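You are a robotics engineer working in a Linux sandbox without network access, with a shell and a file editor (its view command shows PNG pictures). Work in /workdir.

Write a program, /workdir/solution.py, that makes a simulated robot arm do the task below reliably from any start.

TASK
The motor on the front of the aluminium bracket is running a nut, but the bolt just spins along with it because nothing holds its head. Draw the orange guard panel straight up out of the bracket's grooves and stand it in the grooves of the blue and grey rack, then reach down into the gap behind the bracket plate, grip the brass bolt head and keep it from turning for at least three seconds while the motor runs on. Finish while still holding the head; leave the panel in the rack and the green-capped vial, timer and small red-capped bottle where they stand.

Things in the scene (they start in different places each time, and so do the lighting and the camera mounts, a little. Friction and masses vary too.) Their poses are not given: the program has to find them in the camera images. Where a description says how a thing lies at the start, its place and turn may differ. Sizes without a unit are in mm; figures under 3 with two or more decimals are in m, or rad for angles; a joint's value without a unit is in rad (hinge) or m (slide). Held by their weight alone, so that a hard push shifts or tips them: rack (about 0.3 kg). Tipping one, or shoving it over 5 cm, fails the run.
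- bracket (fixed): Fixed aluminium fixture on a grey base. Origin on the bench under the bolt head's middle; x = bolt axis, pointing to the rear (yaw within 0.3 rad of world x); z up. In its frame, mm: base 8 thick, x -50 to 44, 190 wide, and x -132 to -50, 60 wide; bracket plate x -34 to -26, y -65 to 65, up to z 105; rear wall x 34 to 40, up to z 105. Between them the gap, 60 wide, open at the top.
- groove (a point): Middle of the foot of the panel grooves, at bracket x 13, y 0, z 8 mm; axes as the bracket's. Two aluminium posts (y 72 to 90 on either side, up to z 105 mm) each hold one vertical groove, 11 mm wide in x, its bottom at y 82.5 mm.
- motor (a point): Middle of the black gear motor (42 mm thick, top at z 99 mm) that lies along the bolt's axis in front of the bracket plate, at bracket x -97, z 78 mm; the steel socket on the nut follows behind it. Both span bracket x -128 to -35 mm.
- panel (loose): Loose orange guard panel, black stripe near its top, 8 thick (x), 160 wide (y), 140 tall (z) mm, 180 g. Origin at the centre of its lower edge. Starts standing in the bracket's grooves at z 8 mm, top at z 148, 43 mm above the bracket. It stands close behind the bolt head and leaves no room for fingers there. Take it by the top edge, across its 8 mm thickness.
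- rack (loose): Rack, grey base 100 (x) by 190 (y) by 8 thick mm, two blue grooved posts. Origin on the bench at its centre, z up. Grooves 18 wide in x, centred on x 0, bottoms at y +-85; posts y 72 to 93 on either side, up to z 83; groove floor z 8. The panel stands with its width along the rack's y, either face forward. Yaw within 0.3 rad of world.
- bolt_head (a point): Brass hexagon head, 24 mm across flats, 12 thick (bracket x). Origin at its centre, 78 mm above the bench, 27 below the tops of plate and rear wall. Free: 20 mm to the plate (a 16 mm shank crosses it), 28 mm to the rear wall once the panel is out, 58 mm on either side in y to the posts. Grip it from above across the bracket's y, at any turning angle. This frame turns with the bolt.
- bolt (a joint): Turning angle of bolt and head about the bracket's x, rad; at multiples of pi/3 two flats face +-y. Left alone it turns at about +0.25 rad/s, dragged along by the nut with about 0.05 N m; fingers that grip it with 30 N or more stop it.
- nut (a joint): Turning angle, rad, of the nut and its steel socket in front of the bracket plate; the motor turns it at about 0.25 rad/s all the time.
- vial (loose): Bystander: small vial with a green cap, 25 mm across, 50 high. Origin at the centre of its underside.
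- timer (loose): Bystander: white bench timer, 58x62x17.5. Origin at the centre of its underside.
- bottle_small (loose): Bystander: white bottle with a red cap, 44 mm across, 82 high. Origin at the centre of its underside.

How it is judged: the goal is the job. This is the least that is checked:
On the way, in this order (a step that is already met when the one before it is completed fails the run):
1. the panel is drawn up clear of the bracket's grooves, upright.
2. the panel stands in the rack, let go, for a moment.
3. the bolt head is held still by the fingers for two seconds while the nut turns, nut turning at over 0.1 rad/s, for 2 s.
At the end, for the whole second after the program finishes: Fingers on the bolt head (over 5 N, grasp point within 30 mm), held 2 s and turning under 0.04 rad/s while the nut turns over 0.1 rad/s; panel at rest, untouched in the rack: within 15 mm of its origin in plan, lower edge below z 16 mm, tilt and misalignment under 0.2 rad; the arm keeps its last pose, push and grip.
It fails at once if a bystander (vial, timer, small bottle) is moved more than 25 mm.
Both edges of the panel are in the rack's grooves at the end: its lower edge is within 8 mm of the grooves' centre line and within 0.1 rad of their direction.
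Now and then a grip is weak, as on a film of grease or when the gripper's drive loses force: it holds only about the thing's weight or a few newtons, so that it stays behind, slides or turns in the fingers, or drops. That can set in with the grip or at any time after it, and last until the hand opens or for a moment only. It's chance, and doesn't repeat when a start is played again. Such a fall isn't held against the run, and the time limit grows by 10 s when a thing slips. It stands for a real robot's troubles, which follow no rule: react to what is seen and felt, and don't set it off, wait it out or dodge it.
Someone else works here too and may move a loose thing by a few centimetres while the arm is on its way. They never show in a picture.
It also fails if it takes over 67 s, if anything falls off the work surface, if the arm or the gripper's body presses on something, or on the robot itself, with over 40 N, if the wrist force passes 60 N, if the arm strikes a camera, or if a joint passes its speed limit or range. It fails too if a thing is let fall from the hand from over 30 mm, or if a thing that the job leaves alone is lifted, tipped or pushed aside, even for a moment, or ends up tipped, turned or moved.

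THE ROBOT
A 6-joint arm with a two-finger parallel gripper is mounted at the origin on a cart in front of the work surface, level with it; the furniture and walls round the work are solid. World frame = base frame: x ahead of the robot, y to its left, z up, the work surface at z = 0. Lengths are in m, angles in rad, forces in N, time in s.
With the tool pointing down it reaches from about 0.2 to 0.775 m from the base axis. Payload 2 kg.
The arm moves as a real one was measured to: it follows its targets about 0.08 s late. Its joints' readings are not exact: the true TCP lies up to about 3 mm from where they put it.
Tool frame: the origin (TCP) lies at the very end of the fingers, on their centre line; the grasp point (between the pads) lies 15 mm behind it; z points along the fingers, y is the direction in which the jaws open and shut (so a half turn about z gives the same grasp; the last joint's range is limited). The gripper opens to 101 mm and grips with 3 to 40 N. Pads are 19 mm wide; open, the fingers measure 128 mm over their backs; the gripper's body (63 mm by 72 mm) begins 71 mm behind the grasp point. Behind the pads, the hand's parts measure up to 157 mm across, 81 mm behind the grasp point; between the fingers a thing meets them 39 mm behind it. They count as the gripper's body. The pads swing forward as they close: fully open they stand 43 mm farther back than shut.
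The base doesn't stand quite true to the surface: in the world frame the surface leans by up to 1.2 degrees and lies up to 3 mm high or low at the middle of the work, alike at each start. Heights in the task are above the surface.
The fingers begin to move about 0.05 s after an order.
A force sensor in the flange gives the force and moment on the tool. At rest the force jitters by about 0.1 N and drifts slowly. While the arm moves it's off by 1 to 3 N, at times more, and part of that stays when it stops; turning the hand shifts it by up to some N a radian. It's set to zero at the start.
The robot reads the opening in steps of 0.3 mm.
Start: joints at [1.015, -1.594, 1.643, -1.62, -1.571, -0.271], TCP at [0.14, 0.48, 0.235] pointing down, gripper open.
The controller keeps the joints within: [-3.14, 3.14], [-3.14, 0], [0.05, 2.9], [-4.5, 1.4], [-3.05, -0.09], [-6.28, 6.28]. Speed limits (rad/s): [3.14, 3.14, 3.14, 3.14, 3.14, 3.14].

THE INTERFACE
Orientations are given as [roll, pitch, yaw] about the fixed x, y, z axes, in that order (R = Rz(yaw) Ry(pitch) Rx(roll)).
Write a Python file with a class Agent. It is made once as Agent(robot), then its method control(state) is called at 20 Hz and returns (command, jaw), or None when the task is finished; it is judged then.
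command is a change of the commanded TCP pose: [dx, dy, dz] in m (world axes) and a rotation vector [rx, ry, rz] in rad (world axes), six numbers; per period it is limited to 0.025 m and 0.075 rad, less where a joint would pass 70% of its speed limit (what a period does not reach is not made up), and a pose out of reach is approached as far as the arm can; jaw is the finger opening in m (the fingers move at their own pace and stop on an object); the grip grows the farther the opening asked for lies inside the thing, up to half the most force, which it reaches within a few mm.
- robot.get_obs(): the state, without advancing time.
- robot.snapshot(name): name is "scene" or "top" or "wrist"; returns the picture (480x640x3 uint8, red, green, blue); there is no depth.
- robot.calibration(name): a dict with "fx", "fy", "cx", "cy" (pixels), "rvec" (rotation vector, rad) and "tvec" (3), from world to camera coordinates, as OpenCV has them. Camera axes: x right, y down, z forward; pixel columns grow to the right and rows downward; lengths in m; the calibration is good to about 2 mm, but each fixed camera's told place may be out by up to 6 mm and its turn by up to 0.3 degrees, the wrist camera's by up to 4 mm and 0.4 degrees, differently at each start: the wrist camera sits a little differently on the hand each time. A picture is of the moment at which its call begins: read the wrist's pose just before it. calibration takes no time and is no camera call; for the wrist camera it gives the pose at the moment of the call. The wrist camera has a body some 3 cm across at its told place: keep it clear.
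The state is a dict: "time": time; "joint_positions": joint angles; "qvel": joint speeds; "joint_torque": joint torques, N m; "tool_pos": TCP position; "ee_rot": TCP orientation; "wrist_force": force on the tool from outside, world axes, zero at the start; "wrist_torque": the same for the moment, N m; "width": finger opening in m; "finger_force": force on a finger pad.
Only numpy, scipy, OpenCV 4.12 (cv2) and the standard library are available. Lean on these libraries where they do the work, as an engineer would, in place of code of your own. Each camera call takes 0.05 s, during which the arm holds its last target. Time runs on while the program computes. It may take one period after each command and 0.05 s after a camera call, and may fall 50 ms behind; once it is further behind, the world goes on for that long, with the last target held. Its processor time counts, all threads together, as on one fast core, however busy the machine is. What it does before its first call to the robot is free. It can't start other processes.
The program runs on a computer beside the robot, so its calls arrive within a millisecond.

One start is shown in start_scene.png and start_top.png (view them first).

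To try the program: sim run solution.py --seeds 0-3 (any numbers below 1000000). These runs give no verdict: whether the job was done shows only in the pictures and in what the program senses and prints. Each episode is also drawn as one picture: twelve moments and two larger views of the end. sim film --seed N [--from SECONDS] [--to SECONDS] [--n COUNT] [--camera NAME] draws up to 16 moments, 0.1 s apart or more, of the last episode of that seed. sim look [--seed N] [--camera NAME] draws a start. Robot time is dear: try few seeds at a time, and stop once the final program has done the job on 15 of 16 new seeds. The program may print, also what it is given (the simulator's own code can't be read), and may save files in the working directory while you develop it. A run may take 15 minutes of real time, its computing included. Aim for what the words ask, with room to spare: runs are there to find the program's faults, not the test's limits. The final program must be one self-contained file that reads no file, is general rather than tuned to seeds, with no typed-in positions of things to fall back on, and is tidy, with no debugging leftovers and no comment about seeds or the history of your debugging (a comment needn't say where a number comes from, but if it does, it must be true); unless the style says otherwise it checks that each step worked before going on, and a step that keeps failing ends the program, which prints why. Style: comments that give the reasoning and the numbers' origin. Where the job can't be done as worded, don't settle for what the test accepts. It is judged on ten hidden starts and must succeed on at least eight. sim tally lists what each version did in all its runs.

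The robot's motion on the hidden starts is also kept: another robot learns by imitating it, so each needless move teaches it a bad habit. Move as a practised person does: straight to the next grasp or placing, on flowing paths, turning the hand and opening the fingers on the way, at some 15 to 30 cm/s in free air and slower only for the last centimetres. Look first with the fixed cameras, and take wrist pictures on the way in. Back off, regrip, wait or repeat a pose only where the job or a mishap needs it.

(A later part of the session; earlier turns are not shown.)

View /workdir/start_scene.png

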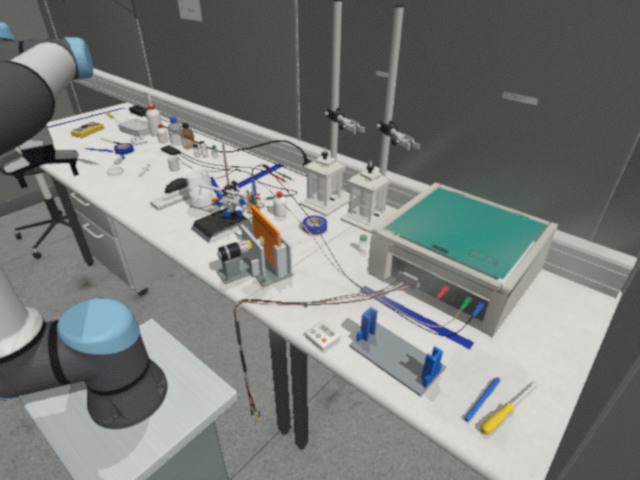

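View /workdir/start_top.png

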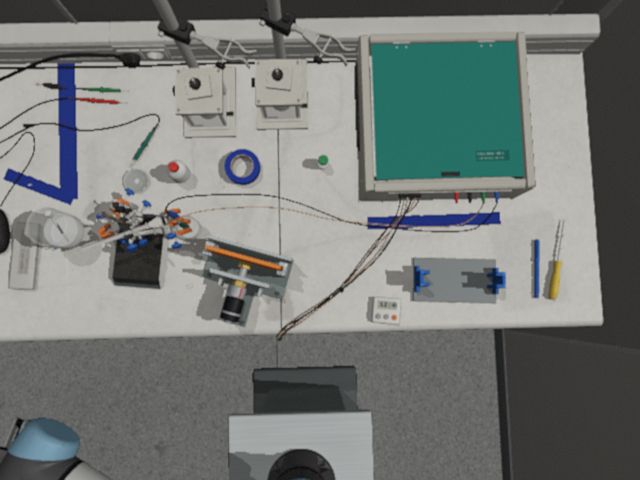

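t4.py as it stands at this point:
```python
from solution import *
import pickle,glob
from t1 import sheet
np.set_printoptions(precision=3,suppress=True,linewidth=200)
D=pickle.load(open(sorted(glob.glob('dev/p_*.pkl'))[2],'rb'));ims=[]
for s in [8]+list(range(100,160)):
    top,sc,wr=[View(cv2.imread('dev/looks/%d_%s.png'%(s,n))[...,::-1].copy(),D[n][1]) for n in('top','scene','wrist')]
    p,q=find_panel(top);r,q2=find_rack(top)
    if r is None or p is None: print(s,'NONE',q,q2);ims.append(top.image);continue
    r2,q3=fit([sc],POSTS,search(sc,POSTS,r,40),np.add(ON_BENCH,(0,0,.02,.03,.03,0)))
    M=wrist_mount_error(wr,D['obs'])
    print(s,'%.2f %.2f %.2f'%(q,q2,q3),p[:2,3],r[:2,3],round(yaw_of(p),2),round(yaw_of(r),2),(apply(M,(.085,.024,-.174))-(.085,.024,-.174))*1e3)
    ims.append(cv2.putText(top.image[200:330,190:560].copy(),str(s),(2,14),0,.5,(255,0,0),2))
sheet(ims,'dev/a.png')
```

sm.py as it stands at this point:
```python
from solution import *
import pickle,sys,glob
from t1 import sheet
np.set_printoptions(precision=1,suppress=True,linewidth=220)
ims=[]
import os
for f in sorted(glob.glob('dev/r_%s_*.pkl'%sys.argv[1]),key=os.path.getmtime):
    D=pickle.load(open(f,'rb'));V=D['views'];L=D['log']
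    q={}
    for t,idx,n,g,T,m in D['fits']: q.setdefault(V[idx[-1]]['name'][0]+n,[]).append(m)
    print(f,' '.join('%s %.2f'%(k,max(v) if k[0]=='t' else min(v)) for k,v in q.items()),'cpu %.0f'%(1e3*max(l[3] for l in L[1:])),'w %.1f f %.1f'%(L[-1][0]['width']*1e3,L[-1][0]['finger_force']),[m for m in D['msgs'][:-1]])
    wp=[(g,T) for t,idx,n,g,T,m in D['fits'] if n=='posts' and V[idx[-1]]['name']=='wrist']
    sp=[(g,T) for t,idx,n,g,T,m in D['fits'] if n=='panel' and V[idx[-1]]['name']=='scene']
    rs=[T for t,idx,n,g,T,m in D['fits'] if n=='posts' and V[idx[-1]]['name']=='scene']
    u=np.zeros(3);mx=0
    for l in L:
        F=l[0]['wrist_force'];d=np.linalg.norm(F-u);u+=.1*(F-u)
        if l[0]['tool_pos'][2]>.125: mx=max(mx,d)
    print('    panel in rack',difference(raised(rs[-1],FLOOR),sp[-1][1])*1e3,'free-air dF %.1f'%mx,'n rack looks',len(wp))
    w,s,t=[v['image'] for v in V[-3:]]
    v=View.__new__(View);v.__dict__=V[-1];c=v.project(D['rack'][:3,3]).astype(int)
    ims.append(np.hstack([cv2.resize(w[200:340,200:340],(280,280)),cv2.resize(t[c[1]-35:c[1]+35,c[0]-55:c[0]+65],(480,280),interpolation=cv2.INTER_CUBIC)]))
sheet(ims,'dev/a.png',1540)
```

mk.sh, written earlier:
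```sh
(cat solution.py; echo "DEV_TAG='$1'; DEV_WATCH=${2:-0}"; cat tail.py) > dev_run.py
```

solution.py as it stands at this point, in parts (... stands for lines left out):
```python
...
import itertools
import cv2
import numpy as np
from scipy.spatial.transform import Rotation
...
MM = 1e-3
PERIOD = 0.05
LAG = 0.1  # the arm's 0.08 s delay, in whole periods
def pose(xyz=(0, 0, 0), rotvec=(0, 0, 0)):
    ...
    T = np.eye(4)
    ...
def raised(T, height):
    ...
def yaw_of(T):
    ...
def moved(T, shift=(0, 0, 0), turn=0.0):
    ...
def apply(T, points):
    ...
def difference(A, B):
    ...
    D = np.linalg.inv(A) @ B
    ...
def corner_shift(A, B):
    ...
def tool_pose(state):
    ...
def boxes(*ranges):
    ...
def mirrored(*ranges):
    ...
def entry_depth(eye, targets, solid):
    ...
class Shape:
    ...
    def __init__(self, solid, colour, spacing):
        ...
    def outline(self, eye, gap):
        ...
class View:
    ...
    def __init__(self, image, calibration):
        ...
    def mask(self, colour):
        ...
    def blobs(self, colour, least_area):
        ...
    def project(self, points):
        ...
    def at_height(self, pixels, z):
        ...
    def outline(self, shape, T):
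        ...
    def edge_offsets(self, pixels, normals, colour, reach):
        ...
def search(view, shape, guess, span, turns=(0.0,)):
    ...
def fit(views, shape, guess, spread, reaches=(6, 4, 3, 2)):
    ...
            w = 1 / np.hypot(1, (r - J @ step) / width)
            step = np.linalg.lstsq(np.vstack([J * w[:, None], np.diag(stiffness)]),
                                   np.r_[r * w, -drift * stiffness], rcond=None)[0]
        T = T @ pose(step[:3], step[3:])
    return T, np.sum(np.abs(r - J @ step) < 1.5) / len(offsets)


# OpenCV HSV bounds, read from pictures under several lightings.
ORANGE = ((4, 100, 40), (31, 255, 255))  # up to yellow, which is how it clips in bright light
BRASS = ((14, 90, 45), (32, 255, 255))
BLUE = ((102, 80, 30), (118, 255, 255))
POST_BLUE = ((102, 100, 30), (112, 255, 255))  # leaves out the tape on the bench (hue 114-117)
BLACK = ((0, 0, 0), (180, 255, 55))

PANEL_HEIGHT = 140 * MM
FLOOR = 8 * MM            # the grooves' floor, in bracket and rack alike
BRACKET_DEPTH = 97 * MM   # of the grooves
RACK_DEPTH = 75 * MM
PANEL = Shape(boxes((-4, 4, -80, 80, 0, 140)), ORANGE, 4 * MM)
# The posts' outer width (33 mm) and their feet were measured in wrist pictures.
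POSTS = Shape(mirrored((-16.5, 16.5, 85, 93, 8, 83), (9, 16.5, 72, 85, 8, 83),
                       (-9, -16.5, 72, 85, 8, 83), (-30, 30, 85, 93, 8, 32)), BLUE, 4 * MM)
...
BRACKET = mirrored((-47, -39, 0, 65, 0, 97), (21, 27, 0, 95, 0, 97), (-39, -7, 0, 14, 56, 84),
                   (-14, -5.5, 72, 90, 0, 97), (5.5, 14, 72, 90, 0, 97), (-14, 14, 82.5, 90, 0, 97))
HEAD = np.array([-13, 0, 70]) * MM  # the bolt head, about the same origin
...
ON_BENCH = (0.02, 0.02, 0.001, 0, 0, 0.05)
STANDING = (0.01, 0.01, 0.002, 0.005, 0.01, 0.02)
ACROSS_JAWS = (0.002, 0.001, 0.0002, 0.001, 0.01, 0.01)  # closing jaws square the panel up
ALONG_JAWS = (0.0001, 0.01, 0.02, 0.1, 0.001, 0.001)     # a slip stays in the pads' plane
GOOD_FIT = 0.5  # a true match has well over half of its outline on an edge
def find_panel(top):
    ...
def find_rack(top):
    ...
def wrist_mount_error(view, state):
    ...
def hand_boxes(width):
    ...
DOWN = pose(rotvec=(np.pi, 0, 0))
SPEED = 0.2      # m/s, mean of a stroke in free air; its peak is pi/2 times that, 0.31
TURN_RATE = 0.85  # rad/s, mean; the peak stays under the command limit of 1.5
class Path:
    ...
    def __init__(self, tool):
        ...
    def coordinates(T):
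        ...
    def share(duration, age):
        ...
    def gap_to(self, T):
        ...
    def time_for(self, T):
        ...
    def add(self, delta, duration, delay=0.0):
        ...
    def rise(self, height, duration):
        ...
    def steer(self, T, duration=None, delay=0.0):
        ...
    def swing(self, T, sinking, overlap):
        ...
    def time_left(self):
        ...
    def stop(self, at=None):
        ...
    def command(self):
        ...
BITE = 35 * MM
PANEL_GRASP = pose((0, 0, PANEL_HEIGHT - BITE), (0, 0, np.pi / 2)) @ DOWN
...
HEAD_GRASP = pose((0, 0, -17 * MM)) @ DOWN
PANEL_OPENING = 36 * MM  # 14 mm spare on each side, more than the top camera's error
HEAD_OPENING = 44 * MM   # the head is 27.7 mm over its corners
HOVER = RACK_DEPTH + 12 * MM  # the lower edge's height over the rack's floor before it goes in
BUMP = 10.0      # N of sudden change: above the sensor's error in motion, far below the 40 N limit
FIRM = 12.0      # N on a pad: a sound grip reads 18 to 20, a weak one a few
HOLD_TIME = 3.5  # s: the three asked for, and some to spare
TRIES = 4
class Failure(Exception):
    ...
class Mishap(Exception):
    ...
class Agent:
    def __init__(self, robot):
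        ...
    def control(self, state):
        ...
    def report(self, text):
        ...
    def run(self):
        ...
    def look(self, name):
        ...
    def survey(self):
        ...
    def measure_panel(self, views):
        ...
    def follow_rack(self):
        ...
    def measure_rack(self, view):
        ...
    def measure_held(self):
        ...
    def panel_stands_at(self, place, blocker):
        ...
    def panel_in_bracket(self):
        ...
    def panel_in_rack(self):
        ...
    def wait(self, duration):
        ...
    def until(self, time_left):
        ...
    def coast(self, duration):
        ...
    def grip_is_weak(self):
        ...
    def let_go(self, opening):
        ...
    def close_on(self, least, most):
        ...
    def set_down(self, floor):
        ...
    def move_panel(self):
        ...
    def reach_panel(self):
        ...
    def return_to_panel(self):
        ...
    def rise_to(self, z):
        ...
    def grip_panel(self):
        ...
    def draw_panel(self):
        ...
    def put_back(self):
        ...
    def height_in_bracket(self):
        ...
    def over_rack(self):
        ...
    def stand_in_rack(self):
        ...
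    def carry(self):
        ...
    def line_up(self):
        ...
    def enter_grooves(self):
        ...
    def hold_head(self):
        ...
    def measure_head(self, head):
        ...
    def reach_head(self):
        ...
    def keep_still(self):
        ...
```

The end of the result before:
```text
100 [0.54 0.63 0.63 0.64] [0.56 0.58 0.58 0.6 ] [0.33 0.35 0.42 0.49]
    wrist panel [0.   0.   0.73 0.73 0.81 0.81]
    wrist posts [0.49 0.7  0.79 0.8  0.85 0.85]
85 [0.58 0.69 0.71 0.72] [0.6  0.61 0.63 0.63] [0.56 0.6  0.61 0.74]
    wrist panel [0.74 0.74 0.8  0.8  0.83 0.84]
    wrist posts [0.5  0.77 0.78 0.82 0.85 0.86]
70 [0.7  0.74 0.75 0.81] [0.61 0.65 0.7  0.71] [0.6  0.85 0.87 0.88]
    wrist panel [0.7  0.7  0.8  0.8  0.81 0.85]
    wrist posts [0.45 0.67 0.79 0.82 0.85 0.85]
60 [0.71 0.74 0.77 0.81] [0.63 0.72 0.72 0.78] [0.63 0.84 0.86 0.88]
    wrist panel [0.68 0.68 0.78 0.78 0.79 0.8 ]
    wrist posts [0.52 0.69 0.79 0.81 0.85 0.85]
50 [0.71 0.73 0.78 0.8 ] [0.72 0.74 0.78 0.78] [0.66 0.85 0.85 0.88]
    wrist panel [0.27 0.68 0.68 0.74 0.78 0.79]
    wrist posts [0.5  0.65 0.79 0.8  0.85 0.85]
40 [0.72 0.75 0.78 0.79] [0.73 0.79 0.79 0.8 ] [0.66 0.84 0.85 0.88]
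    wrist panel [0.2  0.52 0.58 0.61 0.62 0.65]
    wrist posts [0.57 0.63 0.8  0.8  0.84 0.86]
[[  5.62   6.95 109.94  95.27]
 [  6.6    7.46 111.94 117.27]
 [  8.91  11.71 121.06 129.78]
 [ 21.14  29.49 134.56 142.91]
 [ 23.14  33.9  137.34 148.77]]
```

```bash
cd /workdir; python3 - <<'E'
s=open('solution.py').read()
i=s.index('# OpenCV HSV bounds');j=s.index('PANEL_HEIGHT =')
s=s[:i]+'''# OpenCV HSV bounds, read from pictures under many lightings. Saturation may be low because glare
# washes colours out; grey metal and the bench stay below it.
ORANGE = ((4, 65, 40), (31, 255, 255))  # up to yellow, which is how it clips in bright light
BRASS = ((14, 75, 45), (32, 255, 255))
BLUE = ((102, 60, 30), (118, 255, 255))
POST_BLUE = ((102, 60, 30), (112, 255, 255))  # leaves out the tape on the bench (hue 114-117)
BLACK = ((0, 0, 0), (180, 255, 65))

'''+s[j:]
open('solution.py','w').write(s)
E
python3 t4.py | awk '{print $1,$2,$3,$4}' | sort -k3 | head -5; sh mk.sh d 0; for s in 8 115 125; do sim run dev_run.py --seeds $s; done; sim run dev_run.py --seeds 10-14; python3 sm.py d
```

View /workdir/dev/a.png

```text
125 0.94 0.63 0.88
121 0.85 0.72 0.95
100 0.92 0.72 0.96
116 0.98 0.78 0.94
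118 0.99 0.79 0.92
seed 8: ran (16.85 s)
  peaks (forces smoothed over 0.04 s; joint_speed as a share of its limit): {'wrist_N': 12.78, 'joint_speed': 0.59}
  printed:
    15.35 s  done: the panel stands in the rack and the bolt head is held
    dev/r_d_2047.pkl
seed 8 drawn, picture: /workdir/pics/film_21_8.png
1 run
seed 115: ran (18.35 s)
  peaks (forces smoothed over 0.04 s; joint_speed as a share of its limit): {'wrist_N': 30.32, 'joint_speed': 0.44}
  printed:
    16.85 s  done: the panel stands in the rack and the bolt head is held
    dev/r_d_0275.pkl
seed 115 drawn, picture: /workdir/pics/film_22_115.png
1 run
seed 125: ran (18.3 s)
  peaks (forces smoothed over 0.04 s; joint_speed as a share of its limit): {'wrist_N': 8.51, 'joint_speed': 0.58}; upsets: ['rack was moved 32 mm at 6.9 s']
  printed:
     6.95 s  the rack has moved by 31 mm
    16.80 s  done: the panel stands in the rack and the bolt head is held
    dev/r_d_0238.pkl
seed 125 drawn, picture: /workdir/pics/film_23_125.png
1 run
seed 10: ran (17.7 s)
  peaks (forces smoothed over 0.04 s; joint_speed as a share of its limit): {'wrist_N': 8.06, 'joint_speed': 0.61}
  printed:
    16.20 s  done: the panel stands in the rack and the bolt head is held
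    dev/r_d_5928.pkl
seed 11: ran (17.9 s)
  peaks (forces smoothed over 0.04 s; joint_speed as a share of its limit): {'wrist_N': 9.76, 'joint_speed': 0.54}
  printed:
    16.40 s  done: the panel stands in the rack and the bolt head is held
    dev/r_d_3848.pkl
seed 12: ran (17.7 s)
  peaks (forces smoothed over 0.04 s; joint_speed as a share of its limit): {'wrist_N': 12.88, 'joint_speed': 0.58}
  printed:
    16.20 s  done: the panel stands in the rack and the bolt head is held
    dev/r_d_7897.pkl
seed 13: ran (17.7 s)
  peaks (forces smoothed over 0.04 s; joint_speed as a share of its limit): {'wrist_N': 28.87, 'joint_speed': 0.6}; upsets: ['rack was moved 32 mm at 6.3 s']
  printed:
     6.55 s  the rack has moved by 32 mm
    16.20 s  done: the panel stands in the rack and the bolt head is held
    dev/r_d_6790.pkl
seed 14: ran (17.4 s)
  peaks (forces smoothed over 0.04 s; joint_speed as a share of its limit): {'wrist_N': 9.44, 'joint_speed': 0.5}
  printed:
    15.90 s  done: the panel stands in the rack and the bolt head is held
    dev/r_d_2676.pkl
seed 10 drawn, picture: /workdir/pics/film_28_10.png
seed 11 drawn, picture: /workdir/pics/film_28_11.png
seed 12 drawn, picture: /workdir/pics/film_28_12.png
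seed 13 drawn, picture: /workdir/pics/film_28_13.png
seed 14 drawn, picture: /workdir/pics/film_28_14.png
5 run
dev/r_d_2047.pkl tpanel 0.91 tposts 0.84 sposts 0.94 wpads 0.50 wpanel 0.92 wposts 0.85 spanel 0.96 cpu 35 w 23.3 f 17.2 []
    panel in rack [ 1.8  0.8 -0.4 -8.5 -1.6 -7.5] free-air dF 3.2 n rack looks 1
dev/r_d_0275.pkl tpanel 0.89 tposts 0.88 sposts 0.94 wpads 0.49 wpanel 0.92 wposts 0.90 spanel 0.97 cpu 37 w 25.0 f 19.5 []
    panel in rack [  1.3   2.2  -0.4 -11.7  17.4  -9.4] free-air dF 3.2 n rack looks 1
dev/r_d_0238.pkl tpanel 0.91 tposts 0.69 sposts 0.31 wpads 0.49 wpanel 0.76 wposts 0.84 spanel 0.93 cpu 40 w 25.8 f 18.2 [(6.95, 'the rack has moved by 31 mm')]
    panel in rack [ -0.3   0.8  -0.2  -3.3  21.7 -14.5] free-air dF 2.9 n rack looks 1
dev/r_d_7897.pkl tpanel 1.00 tposts 0.81 sposts 0.92 wpads 0.49 wpanel 0.81 wposts 0.93 spanel 0.97 cpu 32 w 25.8 f 17.6 []
    panel in rack [  3.5   0.5  -0.5 -13.9 -21.1 -14.2] free-air dF 2.8 n rack looks 1
dev/r_d_5928.pkl tpanel 0.99 tposts 0.89 sposts 0.96 wpads 0.50 wpanel 0.92 wposts 0.78 spanel 0.97 cpu 35 w 26.1 f 19.2 []
    panel in rack [ 2.   1.6 -0.1 -1.6 -0.4 -9.4] free-air dF 3.8 n rack looks 1
dev/r_d_6790.pkl tpanel 0.99 tposts 0.89 sposts 0.05 wpads 0.50 wpanel 0.88 wposts 0.81 spanel 0.94 cpu 42 w 26.4 f 18.1 [(6.55, 'the rack has moved by 32 mm')]
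    panel in rack [ 4.   1.8 -0.3 -1.4 -7.7 -8.6] free-air dF 3.1 n rack looks 1
dev/r_d_3848.pkl tpanel 0.98 tposts 0.88 sposts 0.81 wpads 0.51 wpanel 0.83 wposts 0.93 spanel 0.98 cpu 31 w 26.4 f 17.8 []
    panel in rack [  1.8   1.1  -0.5 -14.3  27.6 -19.1] free-air dF 3.4 n rack looks 1
dev/r_d_2676.pkl tpanel 0.97 tposts 0.88 sposts 0.95 wpads 0.49 wpanel 0.82 wposts 0.75 spanel 0.96 cpu 34 w 25.6 f 17.9 []
    panel in rack [  1.8   1.5  -0.2 -15.7   4.3  -6.4] free-air dF 4.0 n rack looks 1
```

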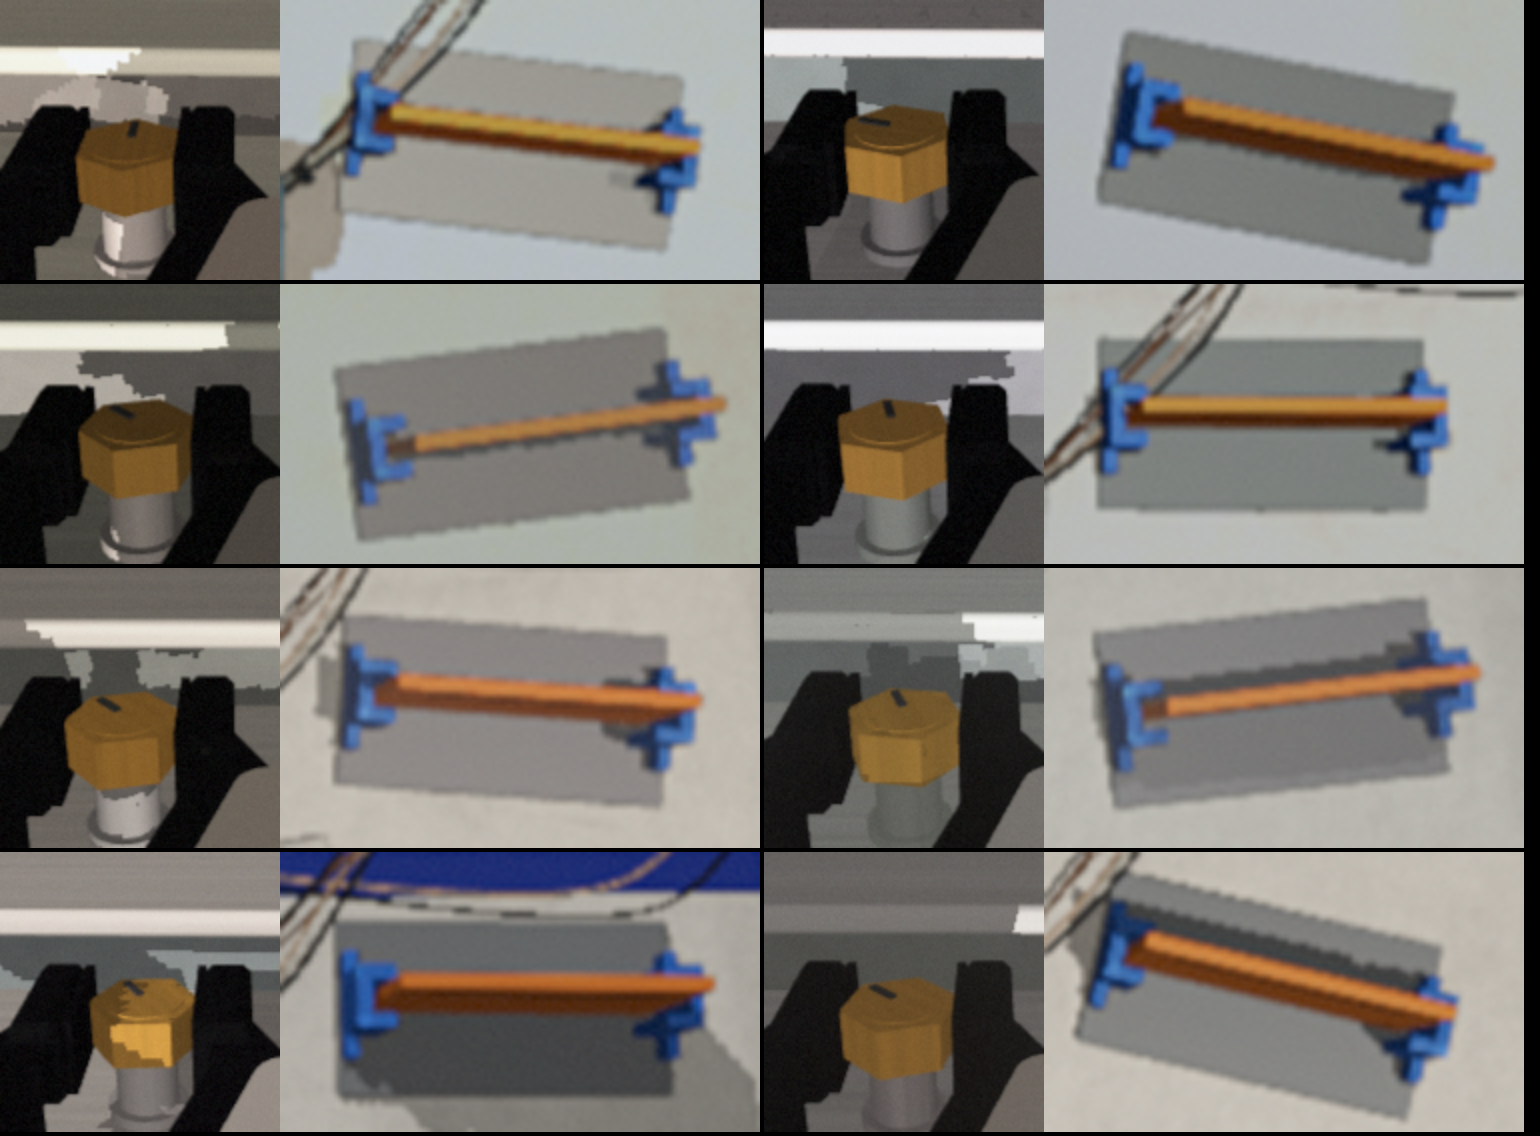

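```bash
cd /workdir; python3 - <<'E'
import pickle,glob,numpy as np,cv2
np.set_printoptions(precision=1,suppress=True)
for f in glob.glob('dev/r_d_*'):
    D=pickle.load(open(f,'rb'));L=D['log']
    k=[i for i in range(1,len(L)) if L[i][2]==.044 and L[i-1][2]==0][0]
    print(f,'pred',(D['rack'][2,3]+.008+L[k-1][4][2,3])*1e3,'touch',L[k][0]['tool_pos'][2]*1e3,'t',L[k][0]['time'])
    if '0275' in f or '6790' in f:
      for i,(st,p,j,c,h) in enumerate(L):
        if max(np.linalg.norm(l[0]['wrist_force']) for l in L[max(0,i-1):i+4])>15: print('  %.2f'%st['time'],st['tool_pos']*1e3,st['wrist_force'],st['width'],j)
im=np.full((600,1400,3),255,'uint8')
for r,f in enumerate(sorted(glob.glob('dev/r_d_*'))[:3]):
    L=pickle.load(open(f,'rb'))['log'];t=np.array([l[0]['time'] for l in L]);P=np.array([l[0]['tool_pos'] for l in L]);v=np.linalg.norm(np.diff(P,axis=0),axis=1)/np.diff(t)
    cv2.polylines(im,[np.c_[t[1:]*100,190+200*r-v*500].astype('int32')],False,(255,0,0));cv2.polylines(im,[np.c_[t*100,190+200*r-P[:,2]*500].astype('int32')],False,(0,0,255))
cv2.imwrite('dev/a.png',im)
E
```

View /workdir/dev/a.png

```text
dev/r_d_7897.pkl pred 112.77766165299609 touch 112.6879854508818 t 8.5
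dev/r_d_0275.pkl pred 109.4451655429163 touch 113.86603347013546 t 8.95
  8.80 [ 434.2 -376.3  122.3] [-0.5  0.1 -2.1] 0.007384000000000001 0.0
  8.85 [ 434.1 -376.3  118.1] [ 0.4  0.1 -1.8] 0.007384000000000001 0.0
  8.90 [ 434.1 -376.2  114.9] [0.8 0.1 1.4] 0.007384000000000001 0.0
  8.95 [ 434.7 -376.6  113.9] [ 0.1  9.2 32.6] 0.007384000000000001 0.044
  9.00 [ 435.2 -376.7  113.9] [-1.3  8.3 29.2] 0.007384000000000001 0.044
  9.05 [ 434.8 -376.5  113.7] [ 0.2 -0.3  0.1] 0.012496 0.044
dev/r_d_0238.pkl pred 112.17804866732918 touch 114.34520974605906 t 9.0
dev/r_d_2676.pkl pred 110.00144941027615 touch 112.10395263228109 t 8.55
dev/r_d_5928.pkl pred 111.8800012859815 touch 114.02000420180767 t 8.65
dev/r_d_2047.pkl pred 115.96411716331926 touch 119.35309920228349 t 8.15
dev/r_d_6790.pkl pred 110.68987432150425 touch 114.80780885233492 t 8.55
  8.40 [ 439.6 -332.8  123.6] [ 0.2 -0.1 -1.9] 0.007384000000000001 0.0
  8.45 [ 439.5 -332.8  119.3] [ 0.9 -0.1 -1.6] 0.007384000000000001 0.0
  8.50 [ 439.5 -332.7  116.2] [ 0.1 -0.4 -1.9] 0.007384000000000001 0.0
  8.55 [ 439.9 -333.   114.8] [-1.3 10.5 33.9] 0.007384000000000001 0.044
  8.60 [ 440.4 -333.2  114.9] [-2.8  6.7 27.3] 0.007384000000000001 0.044
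  8.65 [ 440.  -333.   114.6] [ 0.5 -0.7  0.2] 0.012496 0.044
dev/r_d_3848.pkl pred 120.87429714984266 touch 122.52256760802402 t 8.6
```

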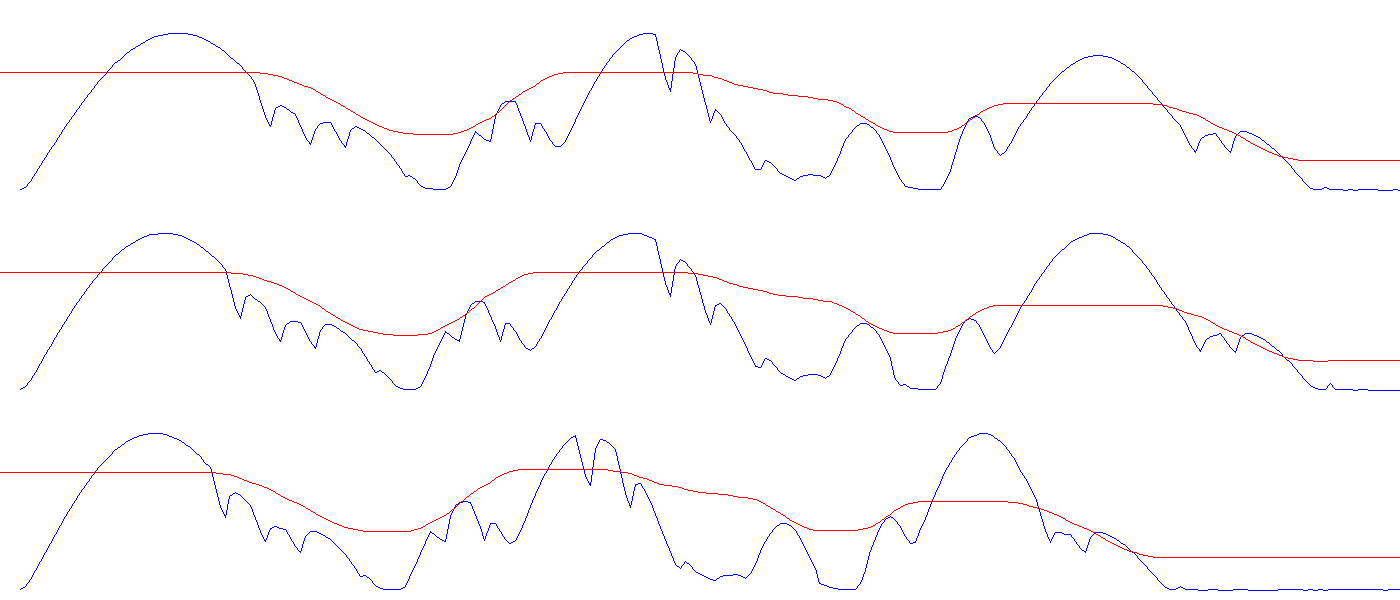

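```bash
cd /workdir; for f in 2047 0275 3848; do python3 an.py dev/r_d_$f.pkl | cut -c1-140|grep -v scene; echo; done;  python3 - <<'E'
import pickle,numpy as np
for f in('2047','3848'):
  L=pickle.load(open('/workdir/dev/r_d_%s.pkl'%f,'rb'))['log'];print([round(float(l[0]['finger_force']),1) for l in L if l[4] is not None])
E
```

View /workdir/dev/a.png

```text
0.00 top panel [500.5   109.1     8.      0.      0.      0.171] d [ 6.797  1.682  0.005 -0.     0.     6.899] 0.84
0.00 top panel [500.3   109.5     8.1     0.      0.      0.176] d [-0.035  0.443  0.074 -0.     0.     5.296] 0.91
0.00 top posts [ 436.7   -221.1      0.       0.       0.      -0.148] d [ 0.817 -0.034  0.    -0.     0.    -2.392] 0.84
0.00 wrist pads [186.4   554.    410.8     0.002  -0.001   1.283] d [-1.216 -0.69  -2.077 -1.822 -0.768  2.884] 0.5
2.10 wrist panel [499.8   108.1     8.4     0.01    0.001   0.166] d [ -0.859  -3.541   0.311   0.705  10.503 -10.394] 0.95
2.50 wrist panel [499.    111.5    11.2     0.014  -0.      0.171] d [-0.418 -0.241  2.845  1.884  2.766  5.726] 0.93
2.85 wrist panel [498.9   111.2    11.2     0.015  -0.003   0.171] d [-0.069  0.529 -0.05   3.012  0.826 -0.095] 0.94
3.90 wrist panel [499.3   111.1    11.2     0.019  -0.002   0.168] d [ 0.285 -0.101 -0.007 -0.629  4.514 -2.847] 0.92
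4.30 wrist panel [499.3   110.     30.1     0.019   0.01    0.169] d [ -0.033  -1.032   0.66  -11.513   0.244   0.137] 0.94
4.70 wrist panel [500.4   109.8    87.2     0.018   0.01    0.169] d [-0.062 -0.082 -0.024 -0.252  0.452  0.289] 1.0
5.75 wrist panel [472.9   -34.9   137.      0.018   0.008   0.031] d [-0.023 -0.361  0.441 -4.514  0.162  0.187] 0.99
6.60 wrist panel [ 437.2   -215.4    103.8      0.015   -0.007   -0.144] d [-0.009  0.316 -0.575  3.93   0.064  0.098] 1.0
6.60 wrist posts [ 435.7   -218.7      3.4      0.015   -0.003   -0.147] d [-0.587 -0.168  0.346  0.022 -0.118  1.   ] 0.85

0.00 top panel [528.6    82.6     7.9     0.      0.      0.175] d [ 7.202  5.644 -0.111 -0.     0.     5.89 ] 0.62
0.00 top panel [528.3    83.4     8.      0.      0.      0.188] d [-0.083  0.874  0.118 -0.     0.    13.105] 0.89
0.00 top posts [ 430.9   -378.7      0.3      0.       0.      -0.198] d [-0.074 -0.252  0.337 -0.     0.    -0.753] 0.88
0.00 wrist pads [188.    555.7   405.8     0.      0.001   1.286] d [ 0.868  0.32   2.932 -0.183  0.801 -0.154] 0.49
2.25 wrist panel [527.6    83.8     8.2     0.009   0.001   0.184] d [-0.678 -0.592  0.236  0.509  9.14  -4.225] 0.95
2.65 wrist panel [527.3    84.9     6.9     0.014   0.002   0.19 ] d [-0.024  3.014 -1.306  0.367  5.072  6.236] 0.92
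3.00 wrist panel [527.3    84.8     4.8     0.017  -0.005   0.189] d [-0.018  0.722 -2.173  7.056  1.414 -0.983] 0.92
4.05 wrist panel [527.2    84.2     4.8     0.017  -0.004   0.187] d [-0.324 -0.527 -0.004 -0.72   0.838 -2.35 ] 0.95
4.45 wrist panel [527.3    83.5    23.4     0.017   0.004   0.187] d [ 0.004 -0.666  0.458 -8.752 -0.031  0.08 ] 0.95
4.85 wrist panel [528.6    83.2    80.5     0.016   0.004   0.187] d [ 0.01  -0.045 -0.17   0.144 -0.078 -0.008] 1.0
6.55 wrist panel [ 464.7   -221.1    130.2      0.017   -0.001   -0.067] d [-0.002 -0.138  0.406 -1.161  0.017  0.04 ] 0.96
7.40 wrist panel [ 432.    -373.4     99.       0.017   -0.006   -0.194] d [ 0.002  0.113 -0.205  1.135 -0.019  0.028] 1.0
7.40 wrist posts [ 432.    -376.      -3.2      0.017   -0.005   -0.197] d [ 0.043 -0.255  0.348  0.238 -0.222  0.192] 0.9

0.00 top panel [508.5   -11.5     7.8     0.     -0.     -0.297] d [ 6.461  5.292 -0.229  0.     0.    -9.676] 0.66
0.00 top panel [506.7   -15.6     8.      0.     -0.     -0.279] d [-0.451 -4.393  0.184  0.     0.    17.87 ] 0.98
0.00 top posts [ 489.5   -320.4      0.2      0.       0.      -0.005] d [ 0.179 -0.236  0.172 -0.     0.    -8.233] 0.88
0.00 wrist pads [188.    551.1   408.8     0.001  -0.001   1.286] d [-3.577  1.675 -0.036 -1.504 -0.967  0.359] 0.51
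2.60 wrist panel [514.6   -17.9     8.1     0.008  -0.002  -0.284] d [-5.46   2.067  0.161 -0.211  8.472 -4.877] 0.83
3.00 wrist panel [514.5   -15.9    13.3     0.005  -0.003  -0.28 ] d [ 1.066 -0.856  5.153  2.067 -2.454  3.203] 0.83
3.35 wrist panel [513.6   -15.8    14.8     0.012   0.005  -0.285] d [-0.2   -1.008  1.536 -9.64   4.355 -4.204] 0.88
4.40 wrist panel [514.1   -15.6    14.8     0.02    0.003  -0.285] d [ 0.419  0.37  -0.007 -0.358  7.851 -0.683] 0.94
4.80 wrist panel [513.9   -15.6    33.3     0.021   0.005  -0.285] d [-0.001 -0.253  0.318 -2.687  0.     0.088] 0.89
5.20 wrist panel [514.8   -15.7    90.8     0.022   0.008  -0.285] d [ 0.005 -0.313  0.3   -2.511 -0.049  0.171] 1.0
6.10 wrist panel [ 509.1   -124.7    140.5      0.018    0.007   -0.184] d [ 0.01  -0.019  0.307 -0.443 -0.084 -0.047] 0.95
6.95 wrist panel [ 497.4   -316.     108.8      0.013    0.005   -0.009] d [-0.001 -0.092 -0.477 -0.7   -0.007  0.118] 1.0
6.95 wrist posts [ 495.7   -320.9      8.2      0.012    0.004   -0.003] d [-0.581  0.668 -0.401  0.095  0.005  2.016] 0.93

[17.9, 17.5, 17.4, 17.4, 17.4, 17.4, 17.4, 17.4, 17.4, 17.3, 17.3, 17.3, 17.3, 17.3, 17.3, 17.4, 17.3, 17.3, 17.3, 17.4, 17.4, 17.4, 17.4, 17.4, 17.4, 17.4, 17.4, 17.4, 17.4, 17.4, 17.4, 17.4, 17.4, 17.4, 17.4, 17.4, 17.4, 17.4, 17.4, 17.4, 17.4, 17.4, 17.4, 17.4, 17.4, 17.4, 17.4, 17.4, 17.4, 17.4, 17.4, 17.4, 17.4, 17.4, 17.4, 17.4, 17.4, 17.4, 17.4, 17.4, 17.4, 17.4, 17.4, 17.4, 17.4, 17.4, 17.4, 17.4, 17.4, 17.4, 17.4, 17.4, 17.4, 17.4, 17.4, 17.4, 17.4]
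[18.2, 17.8, 17.6, 17.6, 17.6, 17.6, 17.6, 17.6, 17.6, 17.5, 17.5, 17.5, 17.5, 17.5, 17.5, 17.6, 17.5, 17.5, 17.5, 17.5, 17.6, 17.6, 17.6, 17.6, 17.6, 17.6, 17.6, 17.6, 17.6, 17.6, 17.6, 17.6, 17.6, 17.6, 17.6, 17.6, 17.6, 17.6, 17.6, 17.6, 17.6, 17.6, 17.6, 17.6, 17.6, 17.6, 17.6, 17.6, 17.6, 17.6, 17.6, 17.6, 17.6, 17.6, 17.6, 17.6, 17.6, 17.6, 17.6, 17.6, 17.6, 17.6, 17.6, 17.6, 17.6, 17.6, 17.6, 17.6, 17.6, 17.6, 17.6, 17.6, 17.6, 17.6, 17.6, 18.0]
```

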